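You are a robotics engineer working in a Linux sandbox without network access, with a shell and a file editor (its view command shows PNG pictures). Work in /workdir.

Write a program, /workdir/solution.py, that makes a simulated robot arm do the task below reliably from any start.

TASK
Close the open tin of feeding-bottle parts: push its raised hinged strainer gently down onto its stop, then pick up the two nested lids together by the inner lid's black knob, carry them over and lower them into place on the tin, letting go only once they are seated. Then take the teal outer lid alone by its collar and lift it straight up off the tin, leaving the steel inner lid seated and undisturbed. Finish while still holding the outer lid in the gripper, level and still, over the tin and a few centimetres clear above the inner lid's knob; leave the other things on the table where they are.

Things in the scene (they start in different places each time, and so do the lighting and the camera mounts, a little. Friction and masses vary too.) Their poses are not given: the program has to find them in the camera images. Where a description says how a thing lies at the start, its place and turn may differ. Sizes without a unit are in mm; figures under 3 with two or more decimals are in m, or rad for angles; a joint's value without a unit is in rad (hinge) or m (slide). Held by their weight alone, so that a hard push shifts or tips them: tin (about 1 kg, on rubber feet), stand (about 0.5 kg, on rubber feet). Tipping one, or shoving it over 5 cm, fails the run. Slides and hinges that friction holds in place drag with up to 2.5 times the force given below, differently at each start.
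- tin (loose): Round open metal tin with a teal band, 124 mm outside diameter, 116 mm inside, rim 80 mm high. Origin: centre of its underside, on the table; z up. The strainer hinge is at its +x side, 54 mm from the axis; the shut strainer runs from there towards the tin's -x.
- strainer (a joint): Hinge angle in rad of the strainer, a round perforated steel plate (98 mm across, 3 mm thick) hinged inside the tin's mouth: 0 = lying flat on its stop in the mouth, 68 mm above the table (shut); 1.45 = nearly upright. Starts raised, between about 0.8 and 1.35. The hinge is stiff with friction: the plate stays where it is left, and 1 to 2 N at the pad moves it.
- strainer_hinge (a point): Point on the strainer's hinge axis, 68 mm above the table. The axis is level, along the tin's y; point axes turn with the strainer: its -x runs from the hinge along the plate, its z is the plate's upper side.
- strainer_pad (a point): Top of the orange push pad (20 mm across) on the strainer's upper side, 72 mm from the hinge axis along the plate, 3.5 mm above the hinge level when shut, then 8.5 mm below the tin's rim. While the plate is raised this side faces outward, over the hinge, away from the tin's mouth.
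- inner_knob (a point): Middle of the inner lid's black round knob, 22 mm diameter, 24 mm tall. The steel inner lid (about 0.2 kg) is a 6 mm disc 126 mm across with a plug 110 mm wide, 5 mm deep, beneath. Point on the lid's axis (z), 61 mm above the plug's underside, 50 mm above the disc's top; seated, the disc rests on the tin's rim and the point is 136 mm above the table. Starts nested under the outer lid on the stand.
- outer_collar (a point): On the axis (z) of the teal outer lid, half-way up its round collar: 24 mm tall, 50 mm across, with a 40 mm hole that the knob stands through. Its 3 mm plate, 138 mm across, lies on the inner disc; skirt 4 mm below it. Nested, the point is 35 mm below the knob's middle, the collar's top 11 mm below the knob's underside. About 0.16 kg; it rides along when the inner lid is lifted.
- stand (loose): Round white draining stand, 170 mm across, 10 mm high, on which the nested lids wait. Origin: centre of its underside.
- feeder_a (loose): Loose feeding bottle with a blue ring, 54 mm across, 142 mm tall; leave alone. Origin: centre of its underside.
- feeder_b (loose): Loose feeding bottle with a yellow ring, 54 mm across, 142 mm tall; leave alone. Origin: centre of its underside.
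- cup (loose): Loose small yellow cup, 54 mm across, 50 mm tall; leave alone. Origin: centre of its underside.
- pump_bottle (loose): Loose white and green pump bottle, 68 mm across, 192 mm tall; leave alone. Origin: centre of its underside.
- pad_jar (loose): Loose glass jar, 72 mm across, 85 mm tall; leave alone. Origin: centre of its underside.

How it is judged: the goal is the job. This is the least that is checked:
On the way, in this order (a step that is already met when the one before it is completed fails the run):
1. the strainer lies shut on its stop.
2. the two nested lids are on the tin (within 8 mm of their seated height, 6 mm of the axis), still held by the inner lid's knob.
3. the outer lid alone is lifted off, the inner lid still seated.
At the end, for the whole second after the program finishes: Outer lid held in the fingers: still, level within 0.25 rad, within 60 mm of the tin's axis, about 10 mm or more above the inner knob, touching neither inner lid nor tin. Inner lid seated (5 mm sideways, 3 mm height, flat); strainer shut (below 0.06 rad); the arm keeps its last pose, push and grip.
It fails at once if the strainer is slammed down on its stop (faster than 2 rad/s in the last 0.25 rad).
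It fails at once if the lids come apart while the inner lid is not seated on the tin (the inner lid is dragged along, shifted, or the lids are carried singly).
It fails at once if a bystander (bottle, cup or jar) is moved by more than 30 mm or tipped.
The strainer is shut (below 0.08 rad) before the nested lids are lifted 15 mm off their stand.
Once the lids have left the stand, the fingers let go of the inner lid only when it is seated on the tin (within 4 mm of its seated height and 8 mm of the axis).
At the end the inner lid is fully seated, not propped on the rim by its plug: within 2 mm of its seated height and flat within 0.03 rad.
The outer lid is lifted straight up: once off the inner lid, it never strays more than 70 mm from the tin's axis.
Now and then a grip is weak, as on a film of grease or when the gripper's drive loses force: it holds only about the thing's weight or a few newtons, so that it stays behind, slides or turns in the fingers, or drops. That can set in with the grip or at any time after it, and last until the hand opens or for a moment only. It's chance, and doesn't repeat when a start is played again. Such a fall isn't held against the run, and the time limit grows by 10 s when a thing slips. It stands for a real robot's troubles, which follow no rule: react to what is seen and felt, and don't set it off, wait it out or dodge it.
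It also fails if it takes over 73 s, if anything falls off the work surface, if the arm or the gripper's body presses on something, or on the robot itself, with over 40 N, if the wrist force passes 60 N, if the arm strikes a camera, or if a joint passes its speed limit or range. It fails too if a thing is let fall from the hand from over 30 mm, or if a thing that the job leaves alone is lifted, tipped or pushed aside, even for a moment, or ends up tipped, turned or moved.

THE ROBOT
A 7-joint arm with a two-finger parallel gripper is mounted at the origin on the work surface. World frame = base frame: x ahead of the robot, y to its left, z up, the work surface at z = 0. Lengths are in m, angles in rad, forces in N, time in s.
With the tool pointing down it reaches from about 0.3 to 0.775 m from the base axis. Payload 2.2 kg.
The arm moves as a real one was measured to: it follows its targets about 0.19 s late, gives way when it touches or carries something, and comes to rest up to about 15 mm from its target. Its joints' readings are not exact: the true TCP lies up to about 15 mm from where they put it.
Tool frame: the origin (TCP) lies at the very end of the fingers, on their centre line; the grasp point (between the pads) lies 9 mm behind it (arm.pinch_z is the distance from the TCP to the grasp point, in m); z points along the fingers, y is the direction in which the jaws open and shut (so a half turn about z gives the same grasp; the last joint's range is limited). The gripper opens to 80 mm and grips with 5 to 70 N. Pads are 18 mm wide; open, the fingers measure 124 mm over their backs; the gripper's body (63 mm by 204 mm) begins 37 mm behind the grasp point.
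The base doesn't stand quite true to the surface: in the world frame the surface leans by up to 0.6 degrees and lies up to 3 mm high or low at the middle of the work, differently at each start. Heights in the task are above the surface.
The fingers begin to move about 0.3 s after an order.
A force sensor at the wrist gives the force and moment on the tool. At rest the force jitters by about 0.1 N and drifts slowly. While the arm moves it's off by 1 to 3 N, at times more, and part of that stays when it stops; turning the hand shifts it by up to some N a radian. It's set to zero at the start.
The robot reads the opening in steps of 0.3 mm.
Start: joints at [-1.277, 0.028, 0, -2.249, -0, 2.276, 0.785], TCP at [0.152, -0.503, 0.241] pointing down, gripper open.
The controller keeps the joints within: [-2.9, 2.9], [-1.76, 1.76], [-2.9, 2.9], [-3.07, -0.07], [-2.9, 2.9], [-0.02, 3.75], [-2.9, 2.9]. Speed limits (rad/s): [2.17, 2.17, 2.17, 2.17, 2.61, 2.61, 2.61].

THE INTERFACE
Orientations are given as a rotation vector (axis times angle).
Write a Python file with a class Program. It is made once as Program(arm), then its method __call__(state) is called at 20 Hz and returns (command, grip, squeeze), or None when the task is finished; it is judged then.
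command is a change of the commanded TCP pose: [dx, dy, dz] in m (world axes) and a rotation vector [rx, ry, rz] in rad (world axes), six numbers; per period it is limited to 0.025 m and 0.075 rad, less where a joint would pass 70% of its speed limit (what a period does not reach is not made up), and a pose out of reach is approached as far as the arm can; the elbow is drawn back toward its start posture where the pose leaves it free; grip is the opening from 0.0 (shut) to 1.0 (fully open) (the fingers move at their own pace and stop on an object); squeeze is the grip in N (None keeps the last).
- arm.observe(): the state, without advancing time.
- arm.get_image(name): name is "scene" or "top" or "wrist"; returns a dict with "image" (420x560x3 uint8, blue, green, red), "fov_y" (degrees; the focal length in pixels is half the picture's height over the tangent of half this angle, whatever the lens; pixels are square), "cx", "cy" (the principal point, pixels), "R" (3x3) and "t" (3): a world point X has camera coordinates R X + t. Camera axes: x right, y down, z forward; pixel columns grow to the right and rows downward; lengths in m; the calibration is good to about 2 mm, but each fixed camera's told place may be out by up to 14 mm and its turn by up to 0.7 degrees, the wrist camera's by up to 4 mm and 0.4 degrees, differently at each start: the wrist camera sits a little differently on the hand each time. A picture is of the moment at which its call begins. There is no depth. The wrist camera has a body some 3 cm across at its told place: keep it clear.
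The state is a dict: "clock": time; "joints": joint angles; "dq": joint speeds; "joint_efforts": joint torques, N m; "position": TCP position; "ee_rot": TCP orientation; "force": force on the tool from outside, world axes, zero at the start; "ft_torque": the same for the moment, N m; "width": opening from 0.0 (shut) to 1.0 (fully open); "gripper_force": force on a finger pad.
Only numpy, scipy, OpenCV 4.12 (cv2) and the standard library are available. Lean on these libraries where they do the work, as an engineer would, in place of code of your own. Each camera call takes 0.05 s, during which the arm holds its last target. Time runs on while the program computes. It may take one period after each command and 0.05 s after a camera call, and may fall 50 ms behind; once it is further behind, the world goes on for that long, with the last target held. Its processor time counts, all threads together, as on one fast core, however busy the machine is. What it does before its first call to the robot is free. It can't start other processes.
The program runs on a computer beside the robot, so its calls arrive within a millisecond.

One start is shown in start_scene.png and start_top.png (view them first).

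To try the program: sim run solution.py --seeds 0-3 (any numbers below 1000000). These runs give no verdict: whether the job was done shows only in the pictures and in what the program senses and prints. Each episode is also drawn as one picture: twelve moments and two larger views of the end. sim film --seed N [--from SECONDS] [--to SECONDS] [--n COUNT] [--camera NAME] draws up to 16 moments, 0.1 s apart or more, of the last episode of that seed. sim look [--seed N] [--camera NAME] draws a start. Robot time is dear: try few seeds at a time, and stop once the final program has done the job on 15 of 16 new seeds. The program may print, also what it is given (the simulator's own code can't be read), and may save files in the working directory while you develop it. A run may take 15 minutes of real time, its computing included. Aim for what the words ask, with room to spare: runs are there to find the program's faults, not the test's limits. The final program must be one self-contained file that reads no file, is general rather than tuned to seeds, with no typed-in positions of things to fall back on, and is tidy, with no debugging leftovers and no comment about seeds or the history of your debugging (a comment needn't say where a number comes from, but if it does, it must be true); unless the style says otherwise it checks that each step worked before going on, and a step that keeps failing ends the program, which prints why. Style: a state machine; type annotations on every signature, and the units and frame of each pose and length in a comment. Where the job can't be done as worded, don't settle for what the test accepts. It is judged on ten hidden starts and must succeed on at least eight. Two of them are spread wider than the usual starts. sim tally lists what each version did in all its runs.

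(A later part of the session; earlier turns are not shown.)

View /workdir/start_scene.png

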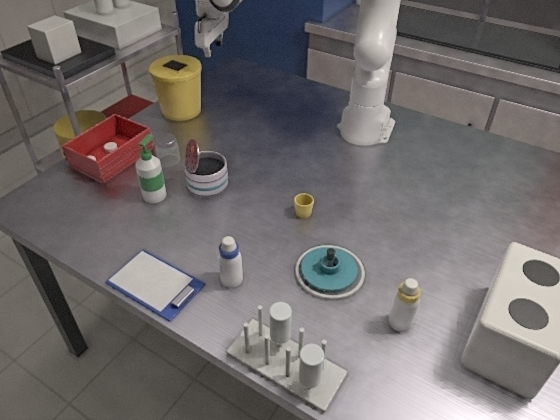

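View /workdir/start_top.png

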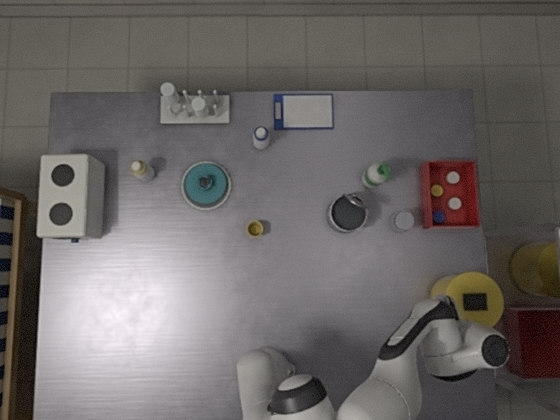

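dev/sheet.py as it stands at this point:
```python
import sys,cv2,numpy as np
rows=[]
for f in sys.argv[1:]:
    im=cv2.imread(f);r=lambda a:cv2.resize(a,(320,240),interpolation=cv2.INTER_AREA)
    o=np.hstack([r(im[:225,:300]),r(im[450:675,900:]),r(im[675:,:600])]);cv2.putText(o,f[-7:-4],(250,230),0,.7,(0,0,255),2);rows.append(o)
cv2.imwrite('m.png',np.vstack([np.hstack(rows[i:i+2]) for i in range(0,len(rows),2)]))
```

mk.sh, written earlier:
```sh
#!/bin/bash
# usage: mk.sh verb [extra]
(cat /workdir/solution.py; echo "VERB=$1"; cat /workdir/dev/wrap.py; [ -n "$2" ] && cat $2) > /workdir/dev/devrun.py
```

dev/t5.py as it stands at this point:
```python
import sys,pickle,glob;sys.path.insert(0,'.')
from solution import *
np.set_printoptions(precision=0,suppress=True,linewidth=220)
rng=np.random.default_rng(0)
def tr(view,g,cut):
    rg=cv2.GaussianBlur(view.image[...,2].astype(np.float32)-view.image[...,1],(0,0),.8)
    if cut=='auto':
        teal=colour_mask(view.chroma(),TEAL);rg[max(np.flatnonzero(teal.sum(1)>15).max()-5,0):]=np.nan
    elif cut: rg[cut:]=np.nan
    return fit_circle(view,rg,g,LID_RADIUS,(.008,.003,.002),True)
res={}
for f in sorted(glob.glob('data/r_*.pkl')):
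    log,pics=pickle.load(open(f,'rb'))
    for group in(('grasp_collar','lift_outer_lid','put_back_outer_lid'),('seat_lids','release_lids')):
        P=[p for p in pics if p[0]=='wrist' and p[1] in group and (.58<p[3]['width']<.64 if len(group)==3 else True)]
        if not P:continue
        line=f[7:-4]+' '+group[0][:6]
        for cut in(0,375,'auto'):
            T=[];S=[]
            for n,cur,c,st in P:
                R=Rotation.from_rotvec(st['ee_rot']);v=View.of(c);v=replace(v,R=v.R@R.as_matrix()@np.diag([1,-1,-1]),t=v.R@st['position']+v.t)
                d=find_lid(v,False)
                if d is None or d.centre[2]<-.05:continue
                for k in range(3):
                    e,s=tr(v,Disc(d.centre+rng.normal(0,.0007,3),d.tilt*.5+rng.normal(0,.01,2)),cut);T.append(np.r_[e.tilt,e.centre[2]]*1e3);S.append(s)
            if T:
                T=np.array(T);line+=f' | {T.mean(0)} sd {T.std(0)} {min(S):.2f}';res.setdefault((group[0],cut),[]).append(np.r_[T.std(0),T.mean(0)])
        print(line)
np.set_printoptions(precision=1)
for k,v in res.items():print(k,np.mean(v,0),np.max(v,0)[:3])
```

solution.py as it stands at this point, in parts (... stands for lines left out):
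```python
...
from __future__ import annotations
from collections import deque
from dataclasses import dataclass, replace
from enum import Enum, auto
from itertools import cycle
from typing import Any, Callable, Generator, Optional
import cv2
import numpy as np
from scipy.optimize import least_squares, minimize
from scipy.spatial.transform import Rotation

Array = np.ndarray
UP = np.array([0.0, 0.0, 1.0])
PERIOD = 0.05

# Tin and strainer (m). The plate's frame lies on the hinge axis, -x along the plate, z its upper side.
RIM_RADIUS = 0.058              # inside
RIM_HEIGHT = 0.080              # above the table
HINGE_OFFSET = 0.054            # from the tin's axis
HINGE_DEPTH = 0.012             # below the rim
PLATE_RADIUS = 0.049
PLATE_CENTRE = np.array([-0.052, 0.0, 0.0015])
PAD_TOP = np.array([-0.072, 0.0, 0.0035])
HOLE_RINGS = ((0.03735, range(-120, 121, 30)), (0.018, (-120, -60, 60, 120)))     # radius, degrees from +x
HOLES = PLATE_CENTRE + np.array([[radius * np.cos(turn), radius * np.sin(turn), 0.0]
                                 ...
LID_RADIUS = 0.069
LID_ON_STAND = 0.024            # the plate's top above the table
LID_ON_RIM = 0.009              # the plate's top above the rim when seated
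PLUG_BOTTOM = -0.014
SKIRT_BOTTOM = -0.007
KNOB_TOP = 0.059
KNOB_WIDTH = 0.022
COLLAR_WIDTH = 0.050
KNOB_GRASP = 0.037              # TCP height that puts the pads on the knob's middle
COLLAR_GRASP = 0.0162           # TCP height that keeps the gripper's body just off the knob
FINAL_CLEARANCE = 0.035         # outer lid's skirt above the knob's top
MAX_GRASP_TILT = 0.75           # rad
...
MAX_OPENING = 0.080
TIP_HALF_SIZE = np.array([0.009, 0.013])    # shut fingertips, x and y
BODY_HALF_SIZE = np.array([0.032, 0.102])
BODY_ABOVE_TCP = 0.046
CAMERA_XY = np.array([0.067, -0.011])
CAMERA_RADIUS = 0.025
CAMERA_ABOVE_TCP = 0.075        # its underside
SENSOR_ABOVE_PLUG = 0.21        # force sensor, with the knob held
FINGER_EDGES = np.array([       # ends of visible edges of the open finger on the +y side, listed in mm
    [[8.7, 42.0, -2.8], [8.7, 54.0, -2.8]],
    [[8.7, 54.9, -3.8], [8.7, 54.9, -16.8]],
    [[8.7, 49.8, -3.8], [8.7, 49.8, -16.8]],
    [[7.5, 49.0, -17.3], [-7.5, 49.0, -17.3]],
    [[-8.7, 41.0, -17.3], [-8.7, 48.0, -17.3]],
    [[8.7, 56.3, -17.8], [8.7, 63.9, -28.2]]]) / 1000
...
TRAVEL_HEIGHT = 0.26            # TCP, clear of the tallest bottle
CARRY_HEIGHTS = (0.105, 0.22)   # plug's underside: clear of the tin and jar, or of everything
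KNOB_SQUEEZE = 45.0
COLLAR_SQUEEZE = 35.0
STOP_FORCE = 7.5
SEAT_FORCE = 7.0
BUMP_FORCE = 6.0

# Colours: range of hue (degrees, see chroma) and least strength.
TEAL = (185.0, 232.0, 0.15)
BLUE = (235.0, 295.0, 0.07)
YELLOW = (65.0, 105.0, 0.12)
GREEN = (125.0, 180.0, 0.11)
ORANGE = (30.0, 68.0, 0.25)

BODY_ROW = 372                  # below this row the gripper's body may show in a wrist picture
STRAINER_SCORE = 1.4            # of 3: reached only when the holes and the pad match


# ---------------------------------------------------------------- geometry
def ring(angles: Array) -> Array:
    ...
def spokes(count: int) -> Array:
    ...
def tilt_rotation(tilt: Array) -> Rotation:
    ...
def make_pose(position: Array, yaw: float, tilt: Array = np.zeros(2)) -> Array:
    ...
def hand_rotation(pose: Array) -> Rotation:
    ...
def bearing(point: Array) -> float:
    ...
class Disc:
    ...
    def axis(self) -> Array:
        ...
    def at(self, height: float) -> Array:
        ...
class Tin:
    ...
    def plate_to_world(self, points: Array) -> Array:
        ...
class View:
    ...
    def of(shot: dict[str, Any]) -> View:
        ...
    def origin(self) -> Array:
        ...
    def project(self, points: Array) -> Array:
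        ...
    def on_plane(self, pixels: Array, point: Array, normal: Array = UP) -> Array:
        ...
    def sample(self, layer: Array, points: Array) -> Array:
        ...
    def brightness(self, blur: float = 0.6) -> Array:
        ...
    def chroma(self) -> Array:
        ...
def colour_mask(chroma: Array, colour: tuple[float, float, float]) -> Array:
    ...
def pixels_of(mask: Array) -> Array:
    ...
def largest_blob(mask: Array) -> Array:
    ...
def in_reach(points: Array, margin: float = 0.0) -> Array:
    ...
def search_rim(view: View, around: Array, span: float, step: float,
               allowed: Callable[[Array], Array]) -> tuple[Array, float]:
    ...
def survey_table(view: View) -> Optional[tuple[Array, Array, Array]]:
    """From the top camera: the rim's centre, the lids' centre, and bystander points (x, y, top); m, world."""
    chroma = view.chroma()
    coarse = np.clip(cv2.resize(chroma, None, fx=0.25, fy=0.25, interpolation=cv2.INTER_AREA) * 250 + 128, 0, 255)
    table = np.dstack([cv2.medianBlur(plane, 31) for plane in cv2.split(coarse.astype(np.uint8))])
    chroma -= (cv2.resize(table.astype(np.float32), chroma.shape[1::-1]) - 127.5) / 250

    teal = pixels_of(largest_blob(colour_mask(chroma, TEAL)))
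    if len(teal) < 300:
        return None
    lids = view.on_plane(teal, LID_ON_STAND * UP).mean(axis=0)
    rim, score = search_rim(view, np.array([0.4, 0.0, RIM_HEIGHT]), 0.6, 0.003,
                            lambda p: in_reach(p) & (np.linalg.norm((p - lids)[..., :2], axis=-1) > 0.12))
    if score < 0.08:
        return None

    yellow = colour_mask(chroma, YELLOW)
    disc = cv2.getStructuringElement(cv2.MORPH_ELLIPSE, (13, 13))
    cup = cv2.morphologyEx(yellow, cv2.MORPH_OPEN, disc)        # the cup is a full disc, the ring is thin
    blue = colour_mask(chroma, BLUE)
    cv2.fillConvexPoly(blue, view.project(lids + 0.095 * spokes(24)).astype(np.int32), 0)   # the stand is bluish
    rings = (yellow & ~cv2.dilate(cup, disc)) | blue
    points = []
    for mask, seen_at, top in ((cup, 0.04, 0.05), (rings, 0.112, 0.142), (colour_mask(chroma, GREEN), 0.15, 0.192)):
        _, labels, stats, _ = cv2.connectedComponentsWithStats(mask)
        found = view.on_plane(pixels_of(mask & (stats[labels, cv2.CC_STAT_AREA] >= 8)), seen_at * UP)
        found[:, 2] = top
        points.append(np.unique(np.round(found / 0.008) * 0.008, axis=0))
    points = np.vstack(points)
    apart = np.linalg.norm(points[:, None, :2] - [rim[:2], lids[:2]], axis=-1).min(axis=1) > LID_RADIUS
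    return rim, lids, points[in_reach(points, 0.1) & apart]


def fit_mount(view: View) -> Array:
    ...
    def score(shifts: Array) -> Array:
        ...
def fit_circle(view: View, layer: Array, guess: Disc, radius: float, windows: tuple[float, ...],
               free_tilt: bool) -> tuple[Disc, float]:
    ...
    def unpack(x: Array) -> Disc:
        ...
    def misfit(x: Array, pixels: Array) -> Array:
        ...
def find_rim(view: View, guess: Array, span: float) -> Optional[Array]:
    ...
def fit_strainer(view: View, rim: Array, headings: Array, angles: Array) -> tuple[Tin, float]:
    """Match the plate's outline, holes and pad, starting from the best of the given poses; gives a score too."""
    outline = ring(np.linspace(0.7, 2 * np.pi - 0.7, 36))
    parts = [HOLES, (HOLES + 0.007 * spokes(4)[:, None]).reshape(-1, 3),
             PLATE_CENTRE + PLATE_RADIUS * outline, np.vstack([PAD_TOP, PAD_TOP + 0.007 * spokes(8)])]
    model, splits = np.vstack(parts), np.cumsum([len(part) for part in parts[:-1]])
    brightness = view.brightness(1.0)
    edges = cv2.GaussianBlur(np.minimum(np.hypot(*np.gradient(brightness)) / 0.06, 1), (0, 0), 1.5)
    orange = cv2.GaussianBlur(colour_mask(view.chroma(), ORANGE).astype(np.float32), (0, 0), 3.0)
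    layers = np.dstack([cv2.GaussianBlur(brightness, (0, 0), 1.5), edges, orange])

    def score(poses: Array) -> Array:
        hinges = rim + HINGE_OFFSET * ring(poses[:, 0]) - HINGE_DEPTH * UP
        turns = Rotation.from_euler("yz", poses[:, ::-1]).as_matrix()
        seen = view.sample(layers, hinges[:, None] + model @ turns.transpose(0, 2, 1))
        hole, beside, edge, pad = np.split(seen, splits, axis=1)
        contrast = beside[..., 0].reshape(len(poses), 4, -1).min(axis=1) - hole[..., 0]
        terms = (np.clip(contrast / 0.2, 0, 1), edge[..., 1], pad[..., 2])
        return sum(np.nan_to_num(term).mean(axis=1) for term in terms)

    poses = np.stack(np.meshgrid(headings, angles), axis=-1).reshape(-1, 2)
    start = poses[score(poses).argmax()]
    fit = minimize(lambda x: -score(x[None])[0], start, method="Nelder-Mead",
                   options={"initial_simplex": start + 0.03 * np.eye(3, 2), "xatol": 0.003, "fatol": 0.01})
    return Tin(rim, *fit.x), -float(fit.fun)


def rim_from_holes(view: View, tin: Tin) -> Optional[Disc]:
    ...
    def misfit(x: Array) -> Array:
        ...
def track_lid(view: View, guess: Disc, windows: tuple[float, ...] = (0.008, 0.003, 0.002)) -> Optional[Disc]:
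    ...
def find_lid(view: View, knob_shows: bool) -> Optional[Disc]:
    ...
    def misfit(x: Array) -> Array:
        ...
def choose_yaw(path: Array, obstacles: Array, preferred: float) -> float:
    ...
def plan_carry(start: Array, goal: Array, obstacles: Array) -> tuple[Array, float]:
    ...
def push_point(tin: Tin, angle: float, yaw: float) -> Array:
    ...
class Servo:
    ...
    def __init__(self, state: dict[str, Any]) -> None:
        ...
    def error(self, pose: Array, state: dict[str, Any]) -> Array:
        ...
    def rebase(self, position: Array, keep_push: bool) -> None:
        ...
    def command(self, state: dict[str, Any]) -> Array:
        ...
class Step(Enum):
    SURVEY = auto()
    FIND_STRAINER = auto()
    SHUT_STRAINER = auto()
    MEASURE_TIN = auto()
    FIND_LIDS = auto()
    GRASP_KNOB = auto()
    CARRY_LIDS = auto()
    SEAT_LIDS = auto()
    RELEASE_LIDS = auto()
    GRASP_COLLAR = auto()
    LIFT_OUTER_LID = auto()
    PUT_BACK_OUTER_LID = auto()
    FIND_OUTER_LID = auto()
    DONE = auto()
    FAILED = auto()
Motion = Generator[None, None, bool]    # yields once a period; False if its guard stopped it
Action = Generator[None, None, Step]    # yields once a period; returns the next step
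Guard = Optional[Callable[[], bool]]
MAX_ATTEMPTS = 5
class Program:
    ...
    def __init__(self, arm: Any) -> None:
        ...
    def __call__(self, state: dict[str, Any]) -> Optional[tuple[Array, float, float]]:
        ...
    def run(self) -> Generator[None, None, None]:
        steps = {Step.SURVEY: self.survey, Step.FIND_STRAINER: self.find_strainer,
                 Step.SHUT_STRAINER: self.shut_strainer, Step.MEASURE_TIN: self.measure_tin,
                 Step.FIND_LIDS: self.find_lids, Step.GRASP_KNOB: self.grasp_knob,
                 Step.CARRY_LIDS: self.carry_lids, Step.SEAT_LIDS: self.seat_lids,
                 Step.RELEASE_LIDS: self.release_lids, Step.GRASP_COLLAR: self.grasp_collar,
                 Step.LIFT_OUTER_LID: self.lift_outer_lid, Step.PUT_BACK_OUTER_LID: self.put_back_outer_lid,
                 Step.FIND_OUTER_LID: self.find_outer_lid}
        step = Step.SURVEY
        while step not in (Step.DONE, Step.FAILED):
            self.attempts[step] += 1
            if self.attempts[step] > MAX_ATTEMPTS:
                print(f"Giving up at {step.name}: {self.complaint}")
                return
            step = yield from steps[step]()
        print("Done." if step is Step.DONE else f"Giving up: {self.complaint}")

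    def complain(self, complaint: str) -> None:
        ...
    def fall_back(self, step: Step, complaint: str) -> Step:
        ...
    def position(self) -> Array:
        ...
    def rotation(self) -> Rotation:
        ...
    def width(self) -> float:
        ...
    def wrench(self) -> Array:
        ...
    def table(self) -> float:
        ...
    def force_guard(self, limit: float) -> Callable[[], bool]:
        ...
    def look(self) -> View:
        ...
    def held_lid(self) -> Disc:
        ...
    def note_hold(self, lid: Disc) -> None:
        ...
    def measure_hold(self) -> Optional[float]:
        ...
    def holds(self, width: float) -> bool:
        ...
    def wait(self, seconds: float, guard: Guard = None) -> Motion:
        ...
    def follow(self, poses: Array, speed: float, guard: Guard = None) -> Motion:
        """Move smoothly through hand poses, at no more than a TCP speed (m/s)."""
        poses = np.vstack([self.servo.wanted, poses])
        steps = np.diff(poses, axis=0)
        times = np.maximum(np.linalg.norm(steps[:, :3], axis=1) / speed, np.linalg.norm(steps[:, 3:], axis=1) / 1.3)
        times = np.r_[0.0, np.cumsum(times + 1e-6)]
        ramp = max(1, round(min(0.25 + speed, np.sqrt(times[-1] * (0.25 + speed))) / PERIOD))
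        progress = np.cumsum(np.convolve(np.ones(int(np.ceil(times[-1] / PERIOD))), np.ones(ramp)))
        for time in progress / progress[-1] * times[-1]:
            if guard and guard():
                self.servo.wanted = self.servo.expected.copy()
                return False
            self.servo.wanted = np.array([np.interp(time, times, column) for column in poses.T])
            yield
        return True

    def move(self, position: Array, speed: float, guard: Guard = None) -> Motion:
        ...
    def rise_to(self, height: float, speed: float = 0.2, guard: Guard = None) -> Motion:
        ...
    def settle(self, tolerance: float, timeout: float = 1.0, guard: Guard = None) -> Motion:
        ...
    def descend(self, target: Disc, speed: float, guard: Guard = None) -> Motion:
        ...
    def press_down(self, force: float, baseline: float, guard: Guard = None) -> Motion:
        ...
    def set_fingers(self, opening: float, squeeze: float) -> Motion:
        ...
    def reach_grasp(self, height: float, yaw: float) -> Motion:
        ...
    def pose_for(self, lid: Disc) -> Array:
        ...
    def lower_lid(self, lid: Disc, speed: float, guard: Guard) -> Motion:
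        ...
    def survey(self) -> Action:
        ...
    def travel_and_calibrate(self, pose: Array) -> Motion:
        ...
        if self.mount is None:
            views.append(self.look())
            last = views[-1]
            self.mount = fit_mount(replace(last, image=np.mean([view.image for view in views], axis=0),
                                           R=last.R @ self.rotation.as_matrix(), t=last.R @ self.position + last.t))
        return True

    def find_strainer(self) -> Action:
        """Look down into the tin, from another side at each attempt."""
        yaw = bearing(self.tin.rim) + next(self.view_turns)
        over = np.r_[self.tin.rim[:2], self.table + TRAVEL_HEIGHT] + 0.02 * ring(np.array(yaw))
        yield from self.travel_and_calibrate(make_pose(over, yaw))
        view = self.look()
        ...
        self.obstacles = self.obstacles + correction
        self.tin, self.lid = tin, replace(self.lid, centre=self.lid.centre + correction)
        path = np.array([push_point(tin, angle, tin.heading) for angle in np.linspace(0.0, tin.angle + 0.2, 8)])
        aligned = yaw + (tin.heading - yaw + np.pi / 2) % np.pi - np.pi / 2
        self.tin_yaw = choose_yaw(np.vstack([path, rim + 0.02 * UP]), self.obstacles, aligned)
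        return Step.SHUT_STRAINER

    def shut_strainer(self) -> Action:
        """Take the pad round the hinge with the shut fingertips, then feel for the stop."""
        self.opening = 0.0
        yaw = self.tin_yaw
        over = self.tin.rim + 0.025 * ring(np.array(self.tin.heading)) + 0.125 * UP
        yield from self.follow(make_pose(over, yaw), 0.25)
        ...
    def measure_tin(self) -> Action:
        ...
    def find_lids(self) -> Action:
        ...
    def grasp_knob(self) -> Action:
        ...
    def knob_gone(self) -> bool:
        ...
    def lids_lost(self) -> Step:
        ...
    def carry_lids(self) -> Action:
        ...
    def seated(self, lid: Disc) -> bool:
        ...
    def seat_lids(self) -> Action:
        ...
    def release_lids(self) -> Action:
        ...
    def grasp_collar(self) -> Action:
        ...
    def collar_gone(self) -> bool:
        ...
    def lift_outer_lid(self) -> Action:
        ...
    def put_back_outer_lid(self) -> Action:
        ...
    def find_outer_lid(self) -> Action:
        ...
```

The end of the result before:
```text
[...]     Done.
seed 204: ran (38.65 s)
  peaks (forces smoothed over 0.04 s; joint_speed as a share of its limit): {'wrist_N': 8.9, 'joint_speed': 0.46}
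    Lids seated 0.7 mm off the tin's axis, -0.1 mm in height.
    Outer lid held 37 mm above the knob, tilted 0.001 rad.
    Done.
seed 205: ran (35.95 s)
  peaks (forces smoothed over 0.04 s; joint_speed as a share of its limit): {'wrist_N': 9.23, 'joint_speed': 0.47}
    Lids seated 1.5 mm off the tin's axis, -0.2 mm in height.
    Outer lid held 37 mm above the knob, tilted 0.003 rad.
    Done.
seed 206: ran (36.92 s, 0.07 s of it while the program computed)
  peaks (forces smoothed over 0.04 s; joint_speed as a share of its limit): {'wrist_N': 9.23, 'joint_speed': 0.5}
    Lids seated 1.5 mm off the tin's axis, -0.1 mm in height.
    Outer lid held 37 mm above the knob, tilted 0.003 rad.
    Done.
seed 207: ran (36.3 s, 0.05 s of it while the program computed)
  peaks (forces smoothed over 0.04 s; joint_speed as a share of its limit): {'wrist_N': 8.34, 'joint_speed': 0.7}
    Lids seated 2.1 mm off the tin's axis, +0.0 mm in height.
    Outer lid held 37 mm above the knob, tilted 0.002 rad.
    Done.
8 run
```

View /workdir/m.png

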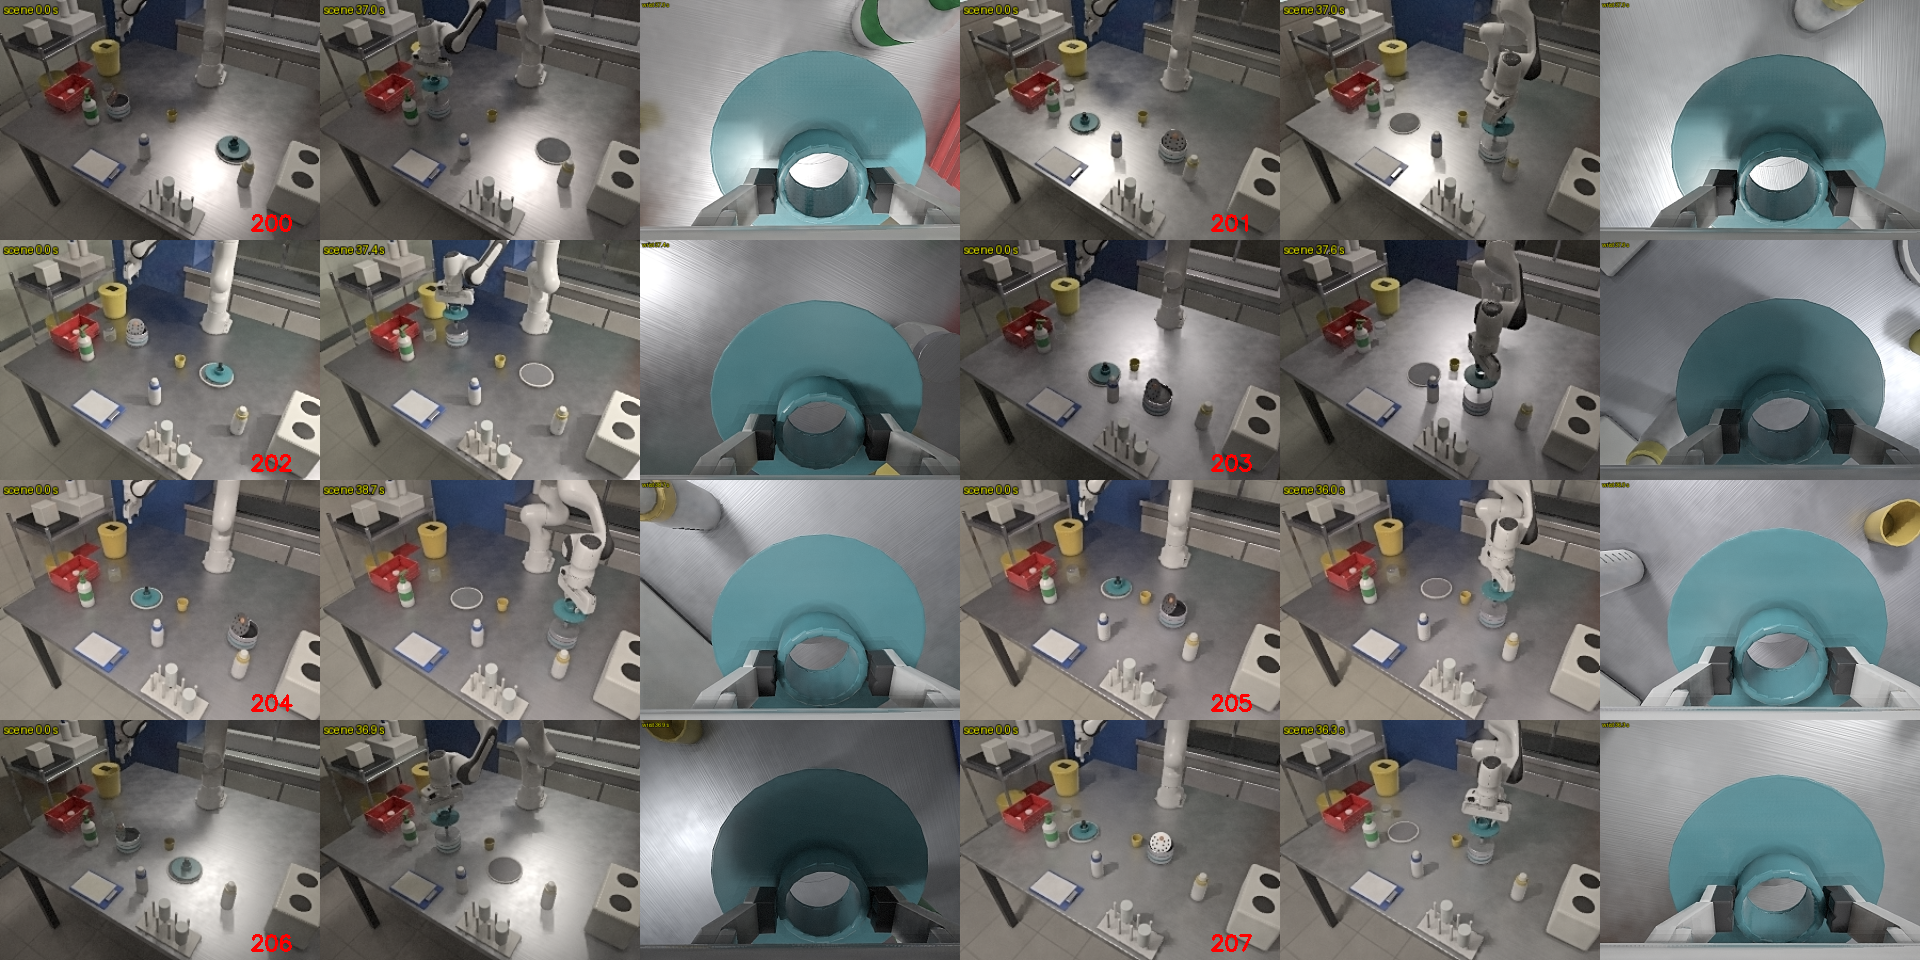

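```bash
cd /workdir; dev/mk.sh 0; sim run dev/devrun.py --seeds 207 > out.txt; grep -e peaks -e choose -e Done out.txt; t=$(grep -o 'tag [^ ]*' out.txt | cut -c5-); python3 - $t <<'E'
import sys,pickle,numpy as np
np.set_printoptions(precision=2,suppress=True,linewidth=200)
log,_=pickle.load(open(f'data/r_{sys.argv[1]}.pkl','rb'));lim=np.array([2.17]*4+[2.61]*3)
for c,st,w,b,e in log:
    r=st['dq']/lim
    if abs(r).max()>.55:print(round(st['clock'],2),c,r,st['joints'],w[:4],b[:3]*1e3,b[5])
E
```

```text
  peaks (forces smoothed over 0.04 s; joint_speed as a share of its limit): {'wrist_N': 9.77, 'joint_speed': 0.7}
         choose_yaw [5ms] 0.21
         choose_yaw [0ms] 2.2
         choose_yaw [0ms] 2.2
    Done.
14.9 find_lids [-0.08 -0.02 -0.15 -0.02 -0.   -0.01 -0.58] [ 0.27 -0.08 -0.07 -2.43 -0.    2.35  0.51] [0.47 0.03 0.23 0.76] [-6.65 -2.68  1.  ] 0.015820883301139736
14.95 find_lids [-0.09 -0.02 -0.17 -0.01  0.   -0.01 -0.63] [ 0.26 -0.08 -0.09 -2.43 -0.    2.35  0.43] [0.47 0.02 0.23 0.82] [-6.75 -2.86  1.14] 0.016420883301139735
15.0 find_lids [-0.1  -0.02 -0.17 -0.    0.   -0.01 -0.67] [ 0.25 -0.08 -0.1  -2.43 -0.    2.35  0.35] [0.48 0.   0.23 0.89] [-6.84 -3.04  1.27] 0.017020883301139735
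15.05 find_lids [-0.1  -0.02 -0.18  0.   -0.   -0.01 -0.69] [ 0.24 -0.08 -0.12 -2.43 -0.    2.35  0.26] [ 0.48 -0.01  0.23  0.95] [-6.94 -3.22  1.39] 0.017620883301139735
15.1 find_lids [-0.1  -0.01 -0.19  0.   -0.01 -0.   -0.7 ] [ 0.23 -0.08 -0.14 -2.43 -0.    2.35  0.17] [ 0.48 -0.02  0.23  1.02] [-7.03 -3.4   1.51] 0.018220883301139735
15.15 find_lids [-0.1  -0.01 -0.19 -0.   -0.01  0.   -0.7 ] [ 0.21 -0.08 -0.16 -2.43 -0.01  2.35  0.07] [ 0.48 -0.04  0.23  1.08] [-7.1  -3.58  1.62] 0.018820883301139735
15.2 find_lids [-0.1  -0.   -0.18  0.   -0.01 -0.   -0.7 ] [ 0.2  -0.08 -0.18 -2.43 -0.01  2.35 -0.02] [ 0.48 -0.05  0.23  1.14] [-7.14 -3.76  1.74] 0.019420883301139735
15.25 find_lids [-0.09  0.   -0.18  0.01 -0.01 -0.   -0.7 ] [ 0.19 -0.08 -0.2  -2.43 -0.01  2.35 -0.11] [ 0.48 -0.06  0.23  1.21] [-7.13 -3.92  1.85] 0.020020883301139734
15.3 find_lids [-0.09 -0.   -0.18  0.02 -0.01 -0.   -0.7 ] [ 0.18 -0.08 -0.22 -2.43 -0.01  2.35 -0.2 ] [ 0.49 -0.08  0.23  1.27] [-7.08 -4.07  1.97] 0.020620883301139734
15.35 find_lids [-0.09 -0.   -0.17  0.03 -0.01 -0.01 -0.7 ] [ 0.17 -0.08 -0.24 -2.42 -0.01  2.35 -0.29] [ 0.49 -0.09  0.23  1.34] [-6.98 -4.23  2.08] 0.021220883301139734
15.4 find_lids [-0.08  0.   -0.17  0.04 -0.   -0.02 -0.7 ] [ 0.16 -0.08 -0.26 -2.42 -0.01  2.34 -0.38] [ 0.49 -0.11  0.23  1.4 ] [-6.83 -4.4   2.15] 0.021820883301139734
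15.45 find_lids [-0.08  0.01 -0.16  0.06  0.   -0.02 -0.69] [ 0.16 -0.08 -0.28 -2.41 -0.01  2.34 -0.47] [ 0.49 -0.12  0.23  1.47] [-6.65 -4.58  2.18] 0.022420883301139734
15.5 find_lids [-0.09  0.03 -0.16  0.08  0.   -0.03 -0.69] [ 0.15 -0.08 -0.3  -2.41 -0.01  2.34 -0.56] [ 0.49 -0.13  0.23  1.53] [-6.47 -4.76  2.18] 0.023020883301139734
15.55 find_lids [-0.09  0.05 -0.15  0.1  -0.   -0.03 -0.69] [ 0.14 -0.08 -0.31 -2.4  -0.01  2.33 -0.65] [ 0.49 -0.15  0.23  1.59] [-6.29 -4.94  2.13] 0.023620883301139733
15.6 find_lids [-0.09  0.07 -0.15  0.11 -0.   -0.03 -0.69] [ 0.13 -0.07 -0.33 -2.39 -0.01  2.33 -0.74] [ 0.5  -0.16  0.23  1.66] [-6.11 -5.12  2.05] 0.024220883301139733
15.65 find_lids [-0.09  0.09 -0.14  0.13  0.   -0.03 -0.68] [ 0.12 -0.06 -0.35 -2.37 -0.01  2.33 -0.83] [ 0.5  -0.17  0.23  1.72] [-5.93 -5.3   1.94] 0.024820883301139733
15.7 find_lids [-0.1   0.11 -0.13  0.14  0.   -0.03 -0.68] [ 0.11 -0.05 -0.36 -2.36 -0.01  2.32 -0.92] [ 0.5  -0.19  0.23  1.79] [-5.75 -5.48  1.81] 0.025420883301139733
15.75 find_lids [-0.1   0.12 -0.12  0.16  0.   -0.03 -0.68] [ 0.1  -0.04 -0.37 -2.34 -0.01  2.32 -1.01] [ 0.5  -0.2   0.24  1.85] [-5.57 -5.66  1.67] 0.026020883301139733
15.8 find_lids [-0.11  0.14 -0.11  0.17  0.01 -0.03 -0.68] [ 0.08 -0.03 -0.39 -2.32 -0.01  2.32 -1.1 ] [ 0.5  -0.21  0.24  1.91] [-5.39 -5.84  1.53] 0.026620883301139733
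15.85 find_lids [-0.11  0.15 -0.1   0.18  0.04 -0.04 -0.69] [ 0.07 -0.01 -0.4  -2.31 -0.01  2.31 -1.19] [ 0.5  -0.23  0.24  1.96] [-5.21 -6.02  1.38] 0.027220883301139732
15.9 find_lids [-0.13  0.16 -0.08  0.19  0.05 -0.04 -0.69] [ 0.06  0.01 -0.41 -2.29 -0.    2.31 -1.28] [ 0.51 -0.24  0.24  2.01] [-5.03 -6.2   1.23] 0.027820883301139732
15.95 find_lids [-0.15  0.17 -0.05  0.2   0.06 -0.04 -0.67] [ 0.04  0.02 -0.42 -2.26  0.    2.3  -1.37] [ 0.51 -0.24  0.24  2.05] [-4.85 -6.38  1.08] 0.028420883301139732
16.0 find_lids [-0.17  0.17 -0.02  0.2   0.06 -0.05 -0.64] [ 0.03  0.04 -0.42 -2.24  0.01  2.29 -1.45] [ 0.51 -0.25  0.24  2.09] [-4.67 -6.56  0.94] 0.029020883301139732
16.05 find_lids [-0.18  0.17  0.    0.21  0.06 -0.05 -0.6 ] [ 0.01  0.06 -0.42 -2.22  0.02  2.29 -1.53] [ 0.51 -0.26  0.24  2.12] [-4.49 -6.74  0.79] 0.029620883301139732
```

```bash
cd /workdir; python3 - <<'E'
s=open('solution.py').read()
a="""        times = np.maximum(np.linalg.norm(steps[:, :3], axis=1) / speed, np.linalg.norm(steps[:, 3:], axis=1) / 1.3)
"""
assert a in s
s=s.replace(a,"""        last_joint = np.abs(steps[:, 3] - np.diff(np.arctan2(poses[:, 1], poses[:, 0])))    # undoes the base's swing
        turns = np.maximum(np.linalg.norm(steps[:, 3:], axis=1), last_joint)
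        times = np.maximum(np.linalg.norm(steps[:, :3], axis=1) / speed, turns / TURN_SPEED)
""")
s=s.replace("PERIOD = 0.05\n","PERIOD = 0.05\nTURN_SPEED = 1.3                # rad/s, low enough that the controller never cuts a command short\n".replace("low enough that the controller never cuts a command short","under the rate at which the controller cuts commands short"))
open('solution.py','w').write(s)
E
awk 'length>120' solution.py; sim run solution.py --seeds 300-307 | tee out.txt | grep -v -e drawn -e printed; python3 dev/sheet.py $(grep -o '/workdir/pics/film[^ ]*' out.txt)
```

View /workdir/m.png

```text
seed 300: ran (35.86 s, 0.06 s of it while the program computed)
  peaks (forces smoothed over 0.04 s; joint_speed as a share of its limit): {'wrist_N': 9.75, 'joint_speed': 0.37}
    Lids seated 1.1 mm off the tin's axis, +0.2 mm in height.
    Outer lid held 37 mm above the knob, tilted 0.002 rad.
    Done.
seed 301: ran (14.97 s, 0.07 s of it while the program computed)
  peaks (forces smoothed over 0.04 s; joint_speed as a share of its limit): {'wrist_N': 1.69, 'joint_speed': 0.5}
    3.6 s: the wrist camera does not show the strainer's upper side
    5.5 s: the wrist camera does not show the strainer's upper side
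    8.5 s: the wrist camera does not show the strainer's upper side
    10.5 s: the wrist camera does not show the strainer's upper side
    13.6 s: the wrist camera does not show the strainer's upper side
    Giving up at FIND_STRAINER: the wrist camera does not show the strainer's upper side
seed 302: ran (36.31 s, 0.06 s of it while the program computed)
  peaks (forces smoothed over 0.04 s; joint_speed as a share of its limit): {'wrist_N': 8.35, 'joint_speed': 0.36}
    Lids seated 2.3 mm off the tin's axis, -0.0 mm in height.
    Outer lid held 37 mm above the knob, tilted 0.003 rad.
    Done.
seed 303: ran (36.57 s, 0.07 s of it while the program computed)
  peaks (forces smoothed over 0.04 s; joint_speed as a share of its limit): {'wrist_N': 9.24, 'joint_speed': 0.45}
    Lids seated 0.8 mm off the tin's axis, -0.3 mm in height.
    Outer lid held 37 mm above the knob, tilted 0.003 rad.
    Done.
seed 304: ran (38.06 s, 0.06 s of it while the program computed)
  peaks (forces smoothed over 0.04 s; joint_speed as a share of its limit): {'wrist_N': 9.06, 'joint_speed': 0.46}
    Lids seated 0.8 mm off the tin's axis, +0.2 mm in height.
    Outer lid held 37 mm above the knob, tilted 0.002 rad.
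    Done.
seed 305: ran (36.1 s)
  peaks (forces smoothed over 0.04 s; joint_speed as a share of its limit): {'wrist_N': 9.25, 'joint_speed': 0.35}
    Lids seated 1.2 mm off the tin's axis, -0.3 mm in height.
    Outer lid held 37 mm above the knob, tilted 0.001 rad.
    Done.
seed 306: ran (36.2 s, 0.05 s of it while the program computed)
  peaks (forces smoothed over 0.04 s; joint_speed as a share of its limit): {'wrist_N': 9.05, 'joint_speed': 0.46}
    Lids seated 1.9 mm off the tin's axis, -0.1 mm in height.
    Outer lid held 37 mm above the knob, tilted 0.001 rad.
    Done.
seed 307: ran (36.51 s, 0.06 s of it while the program computed)
  peaks (forces smoothed over 0.04 s; joint_speed as a share of its limit): {'wrist_N': 8.78, 'joint_speed': 0.49}
    Lids seated 0.7 mm off the tin's axis, -0.1 mm in height.
    Outer lid held 37 mm above the knob, tilted 0.002 rad.
    Done.
8 run
```

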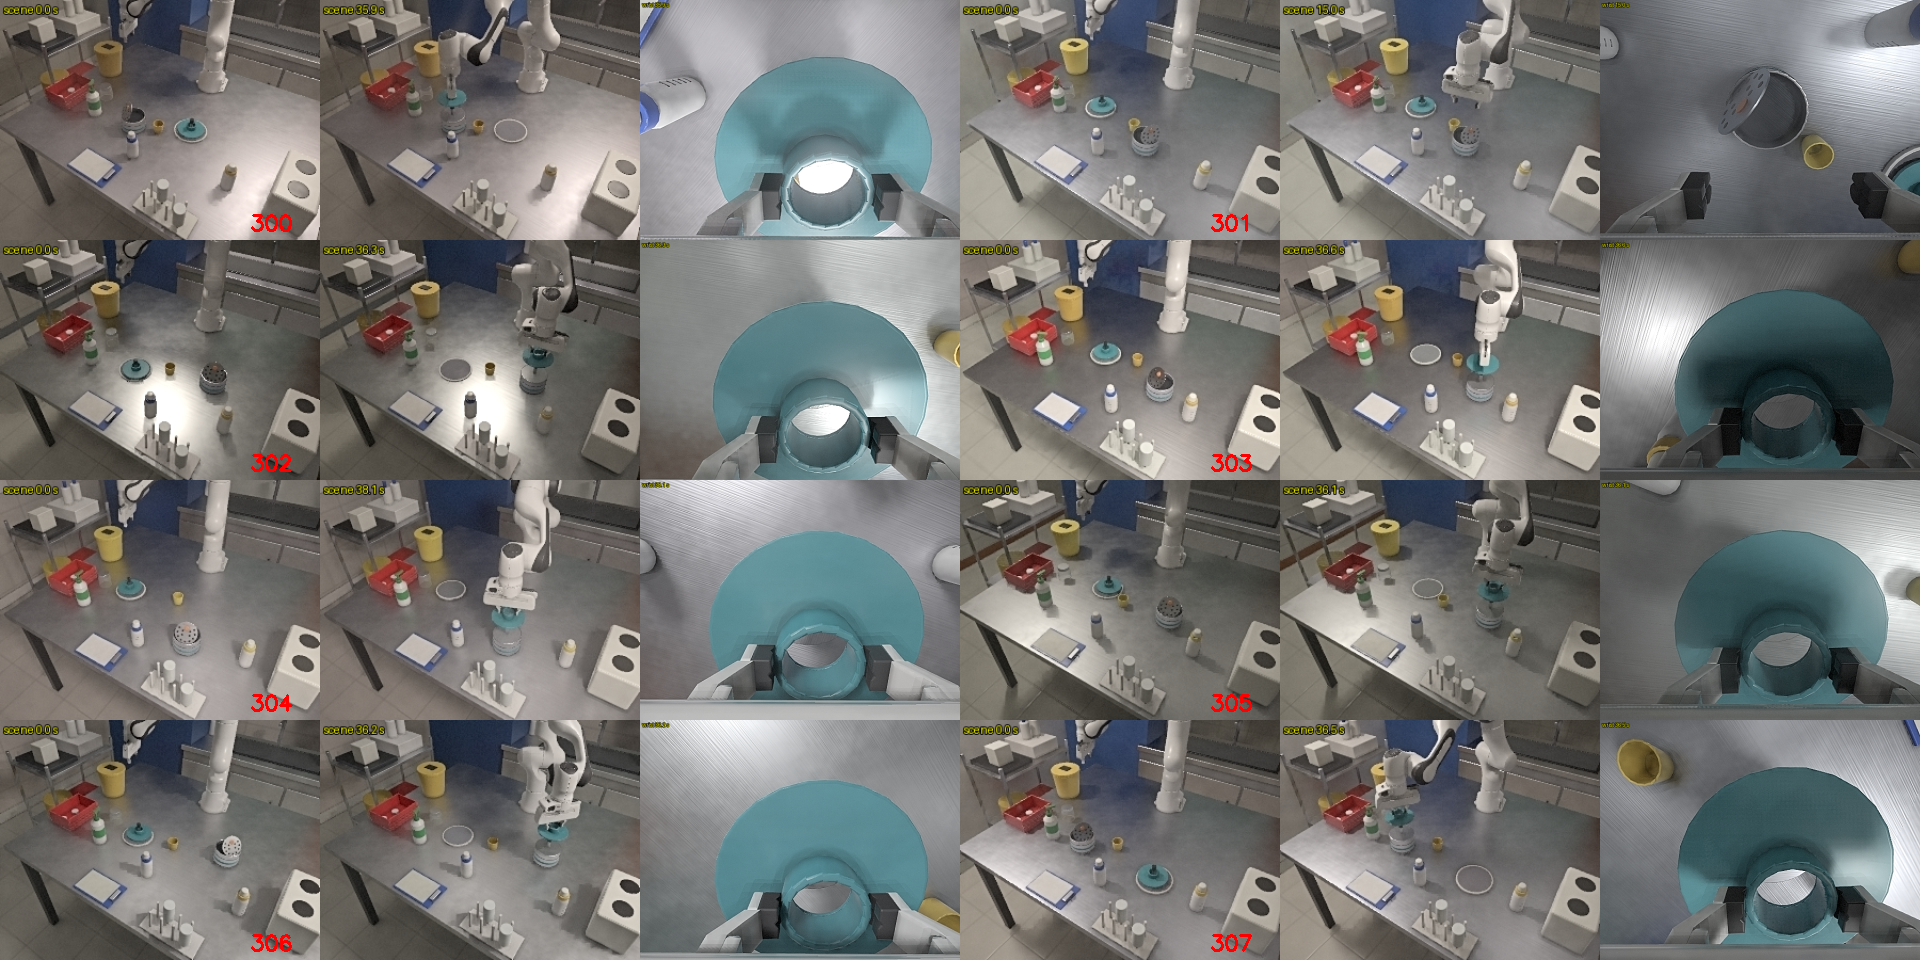

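```bash
cd /workdir; dev/mk.sh 0; sim run dev/devrun.py --seeds 301 > out.txt; grep -e fit_ -e find_rim out.txt; t=$(grep -o 'tag [^ ]*' out.txt | cut -c5-); echo $t; python3 - $t <<'E'
import sys,pickle;sys.path.insert(0,'.')
from solution import *
log,pics=pickle.load(open(f'data/r_{sys.argv[1]}.pkl','rb'));W=[p for p in pics if p[0]=='wrist'][-5:-1];r=[]
for n,cur,c,st in W:
    v=View.of(c);im=cv2.resize(c['image'][60:300,180:420],(480,480),interpolation=cv2.INTER_CUBIC);ch=v.chroma()
    m=cv2.resize(colour_mask(ch,ORANGE)[60:300,180:420]*255,(480,480));r.append(np.vstack([im,np.dstack([m]*3)]))
    a=cv2.GaussianBlur(ch,(0,0),1.5)[60:300,180:420];k=np.unravel_index(a[...,0].argmax(),a.shape[:2]);print(a[k],np.median(ch,(0,1)))
cv2.imwrite('m.png',np.hstack(r))
E
```

View /workdir/m.png

```text
         fit_mount [107ms] [ 1.2 -0.6  0. ]
         find_rim [36ms] [580.8 102.5  80.8]
         fit_strainer [88ms] h 1.03 a 1.343 s 0.90
         find_rim [35ms] [580.  102.1  79.1]
         fit_strainer [105ms] h -1.02 a 1.021 s 0.59
         find_rim [38ms] [580.3 103.6  85.1]
         fit_strainer [95ms] h 1.03 a 1.338 s 1.34
         find_rim [36ms] [579.4 102.7  83.6]
         fit_strainer [99ms] h -3.05 a 1.042 s 0.61
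         find_rim [35ms] [580.4 102.6  81.8]
         fit_strainer [92ms] h 1.03 a 1.343 s 0.92
-0.0471_0.5702
[0.16355196 0.1373689 ] [-0.02126884 -0.04661417]
[0.11319512 0.54394215] [-0.02102232 -0.04525042]
[0.2032604 0.1820664] [-0.02234364 -0.04822063]
[0.08195119 0.35050777] [-0.02164507 -0.04719067]
```

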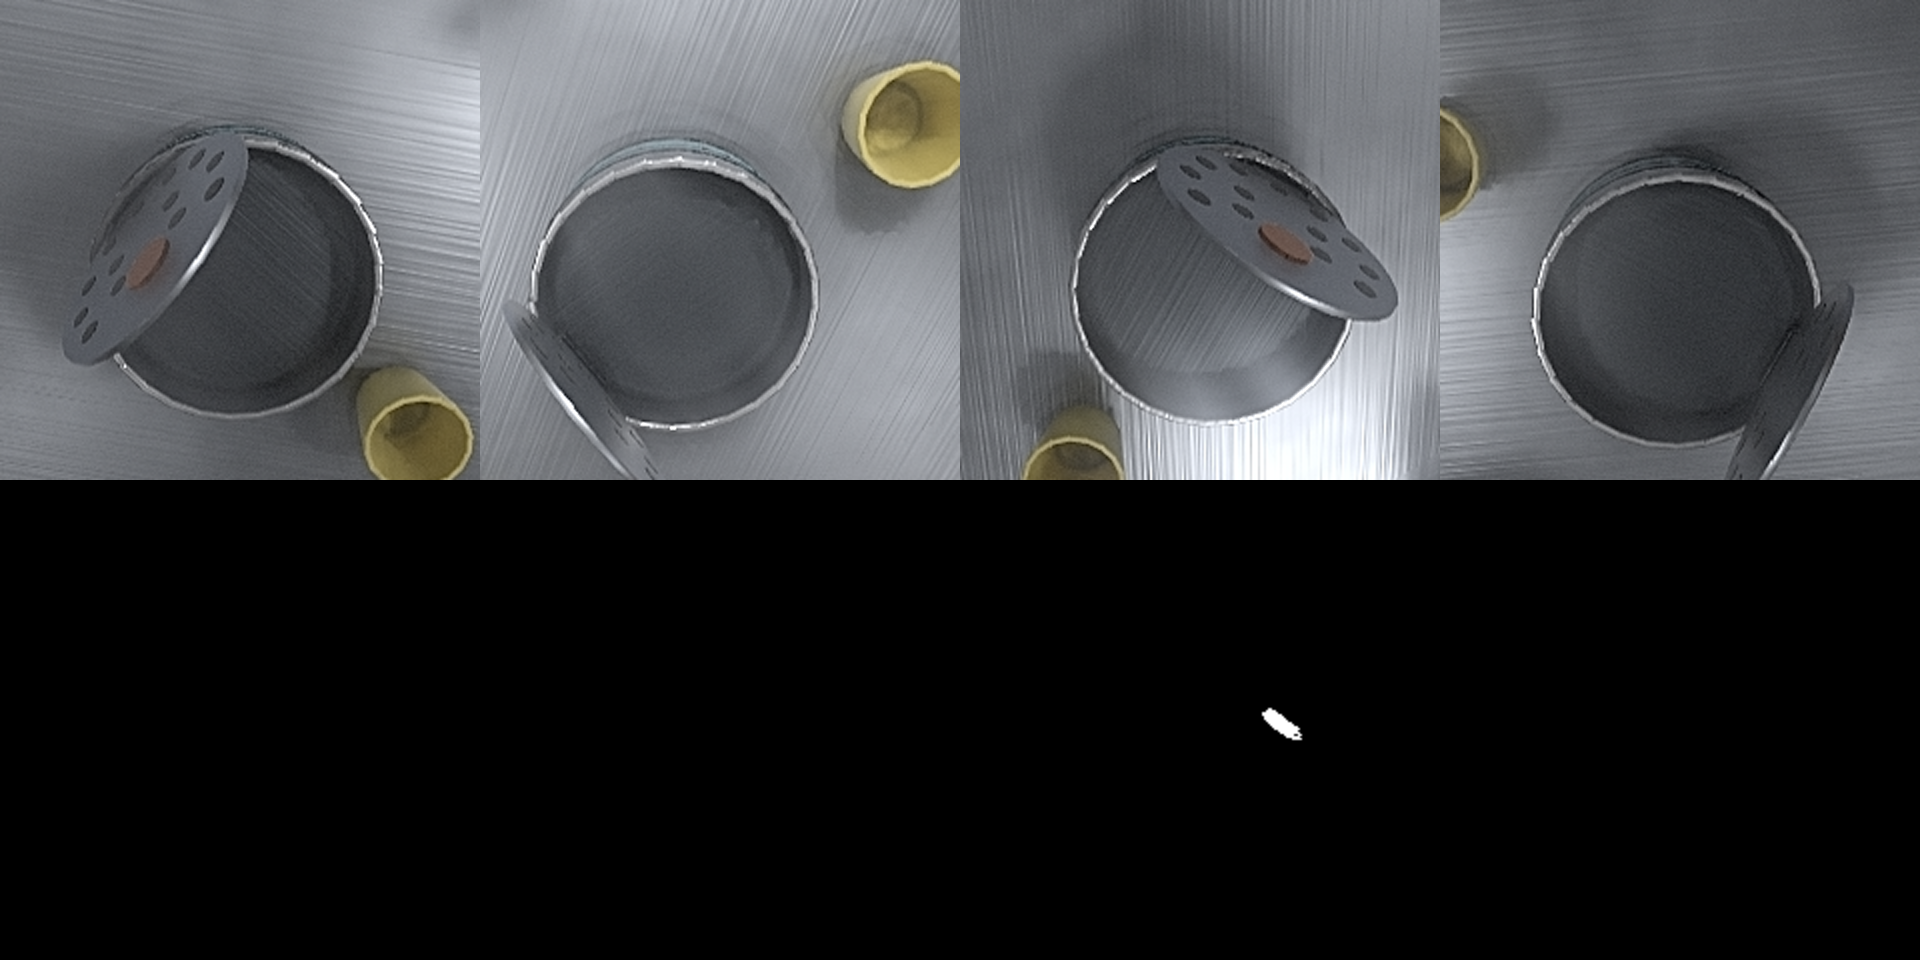

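```bash
cd /workdir; python3 - <<'E'
s=open('solution.py').read()
def rep(a,b,n=1):
    global s
    assert s.count(a)==n,(a,s.count(a))
    s=s.replace(a,b)
rep("ORANGE = (30.0, 68.0, 0.25)","ORANGE = (20.0, 66.0, 0.12)")
rep("""    orange = cv2.GaussianBlur(colour_mask(view.chroma(), ORANGE).astype(np.float32), (0, 0), 3.0)
""","""    chroma = view.chroma()
    orange = colour_mask(chroma - np.median(chroma[::8, ::8], axis=(0, 1)), ORANGE)
    orange = cv2.GaussianBlur(orange.astype(np.float32), (0, 0), 2.5)
""")
rep("contrast / 0.2,","contrast / 0.12,")
open('solution.py','w').write(s)
E
cat > dev/t6.py <<'E'
import sys,pickle,glob;sys.path.insert(0,'.')
from solution import *
good=[];bad=[];teal=[]
for f in sorted(glob.glob('data/r_*.pkl')):
    log,pics=pickle.load(open(f,'rb'));rim,_,_=survey_table(View.of(pics[0][2]));R=[]
    t0=min([l[1]['clock'] for l in log if l[0]=='find_strainer'])
    for n,cur,c,st in pics:
        if n!='wrist':continue
        v=View.of(c)
        if cur in('find_strainer','shut_strainer') and np.linalg.norm(st['position'][:2]-rim[:2])<.06 and abs(st['dq']).max()<.3:
            r=find_rim(v,rim,.06)
            if r is None:print('no rim',f,cur);continue
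            for haze in(1,.6):
                w=replace(v,image=np.clip((v.image-90.)*haze+90+np.random.normal(0,2,v.image.shape),0,255).astype(np.float32)) if haze<1 else v
                T,s=fit_strainer(w,r,np.arange(-np.pi,np.pi,.06),np.arange(0,1.6,.04));R.append((s,T.heading,T.angle,haze))
        if cur=='find_lids':
            ch=v.chroma();m=colour_mask(ch,(180,240,.1))>0;m=largest_blob(m.astype(np.uint8))>0;q=ch[m];teal.append((np.percentile(np.hypot(*q.T),[10,50]).round(2).tolist(),np.percentile(np.degrees(np.arctan2(q[:,1],q[:,0]))%360,[5,95]).round().tolist()))
    b=max(R)
    for s,h,a,z in R:(good if abs(h-b[1])<.15 and abs(a-b[2])<.08 else bad).append(round(s,2))
    if '0471' in f:print(np.round(R,2))
print(sorted(good));print(sorted(bad));print(sorted(teal))
E
python3 dev/t6.py
```

```text
[[1.98 1.03 1.34 1.  ]
 [1.41 1.03 1.34 0.6 ]
 [1.94 1.03 1.34 1.  ]
 [1.41 1.03 1.34 0.6 ]
 [1.95 1.02 1.34 1.  ]
 [1.43 1.03 1.34 0.6 ]]
[0.83, 0.84, 1.05, 1.21, 1.25, 1.41, 1.41, 1.43, 1.53, 1.53, 1.54, 1.55, 1.62, 1.62, 1.69, 1.7, 1.7, 1.71, 1.73, 1.94, 1.95, 1.98, 2.23, 2.25, 2.26, 2.27, 2.28, 2.3, 2.31, 2.31, 2.33, 2.4, 2.48, 2.49, 2.51, 2.54, 2.54, 2.55, 2.56, 2.56, 2.57, 2.58, 2.58, 2.6, 2.6, 2.61, 2.61, 2.61, 2.62, 2.64, 2.65, 2.65, 2.66, 2.66, 2.67, 2.67, 2.68, 2.68, 2.69, 2.69, 2.7, 2.7, 2.71, 2.72, 2.73, 2.73, 2.73, 2.74, 2.74, 2.74, 2.74, 2.75, 2.75, 2.76, 2.76, 2.76, 2.77, 2.77, 2.78, 2.79, 2.79, 2.8, 2.81, 2.81, 2.83, 2.84, 2.85, 2.85, 2.86, 2.86, 2.86, 2.86, 2.87, 2.87, 2.87, 2.88]
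[0.6, 0.76]
[([0.15, 0.4], [212.0, 233.0]), ([0.18, 0.43], [211.0, 218.0]), ([0.21, 0.37], [212.0, 215.0]), ([0.21, 0.37], [212.0, 215.0]), ([0.21, 0.42], [212.0, 214.0]), ([0.22, 0.4], [212.0, 224.0]), ([0.22, 0.4], [213.0, 215.0]), ([0.23, 0.36], [212.0, 215.0]), ([0.23, 0.39], [212.0, 215.0]), ([0.23, 0.4], [212.0, 223.0]), ([0.23, 0.4], [212.0, 224.0]), ([0.24, 0.38], [212.0, 222.0]), ([0.24, 0.39], [211.0, 218.0]), ([0.24, 0.45], [211.0, 215.0]), ([0.24, 0.45], [211.0, 215.0]), ([0.25, 0.45], [211.0, 215.0]), ([0.26, 0.41], [212.0, 215.0]), ([0.27, 0.41], [212.0, 218.0]), ([0.27, 0.43], [212.0, 216.0]), ([0.28, 0.41], [212.0, 219.0]), ([0.28, 0.43], [211.0, 218.0]), ([0.28, 0.43], [212.0, 215.0]), ([0.29, 0.41], [212.0, 215.0]), ([0.29, 0.42], [212.0, 214.0]), ([0.29, 0.43], [212.0, 217.0]), ([0.29, 0.43], [212.0, 218.0]), ([0.3, 0.41], [211.0, 213.0]), ([0.3, 0.42], [212.0, 215.0]), ([0.31, 0.41], [212.0, 219.0])]
```

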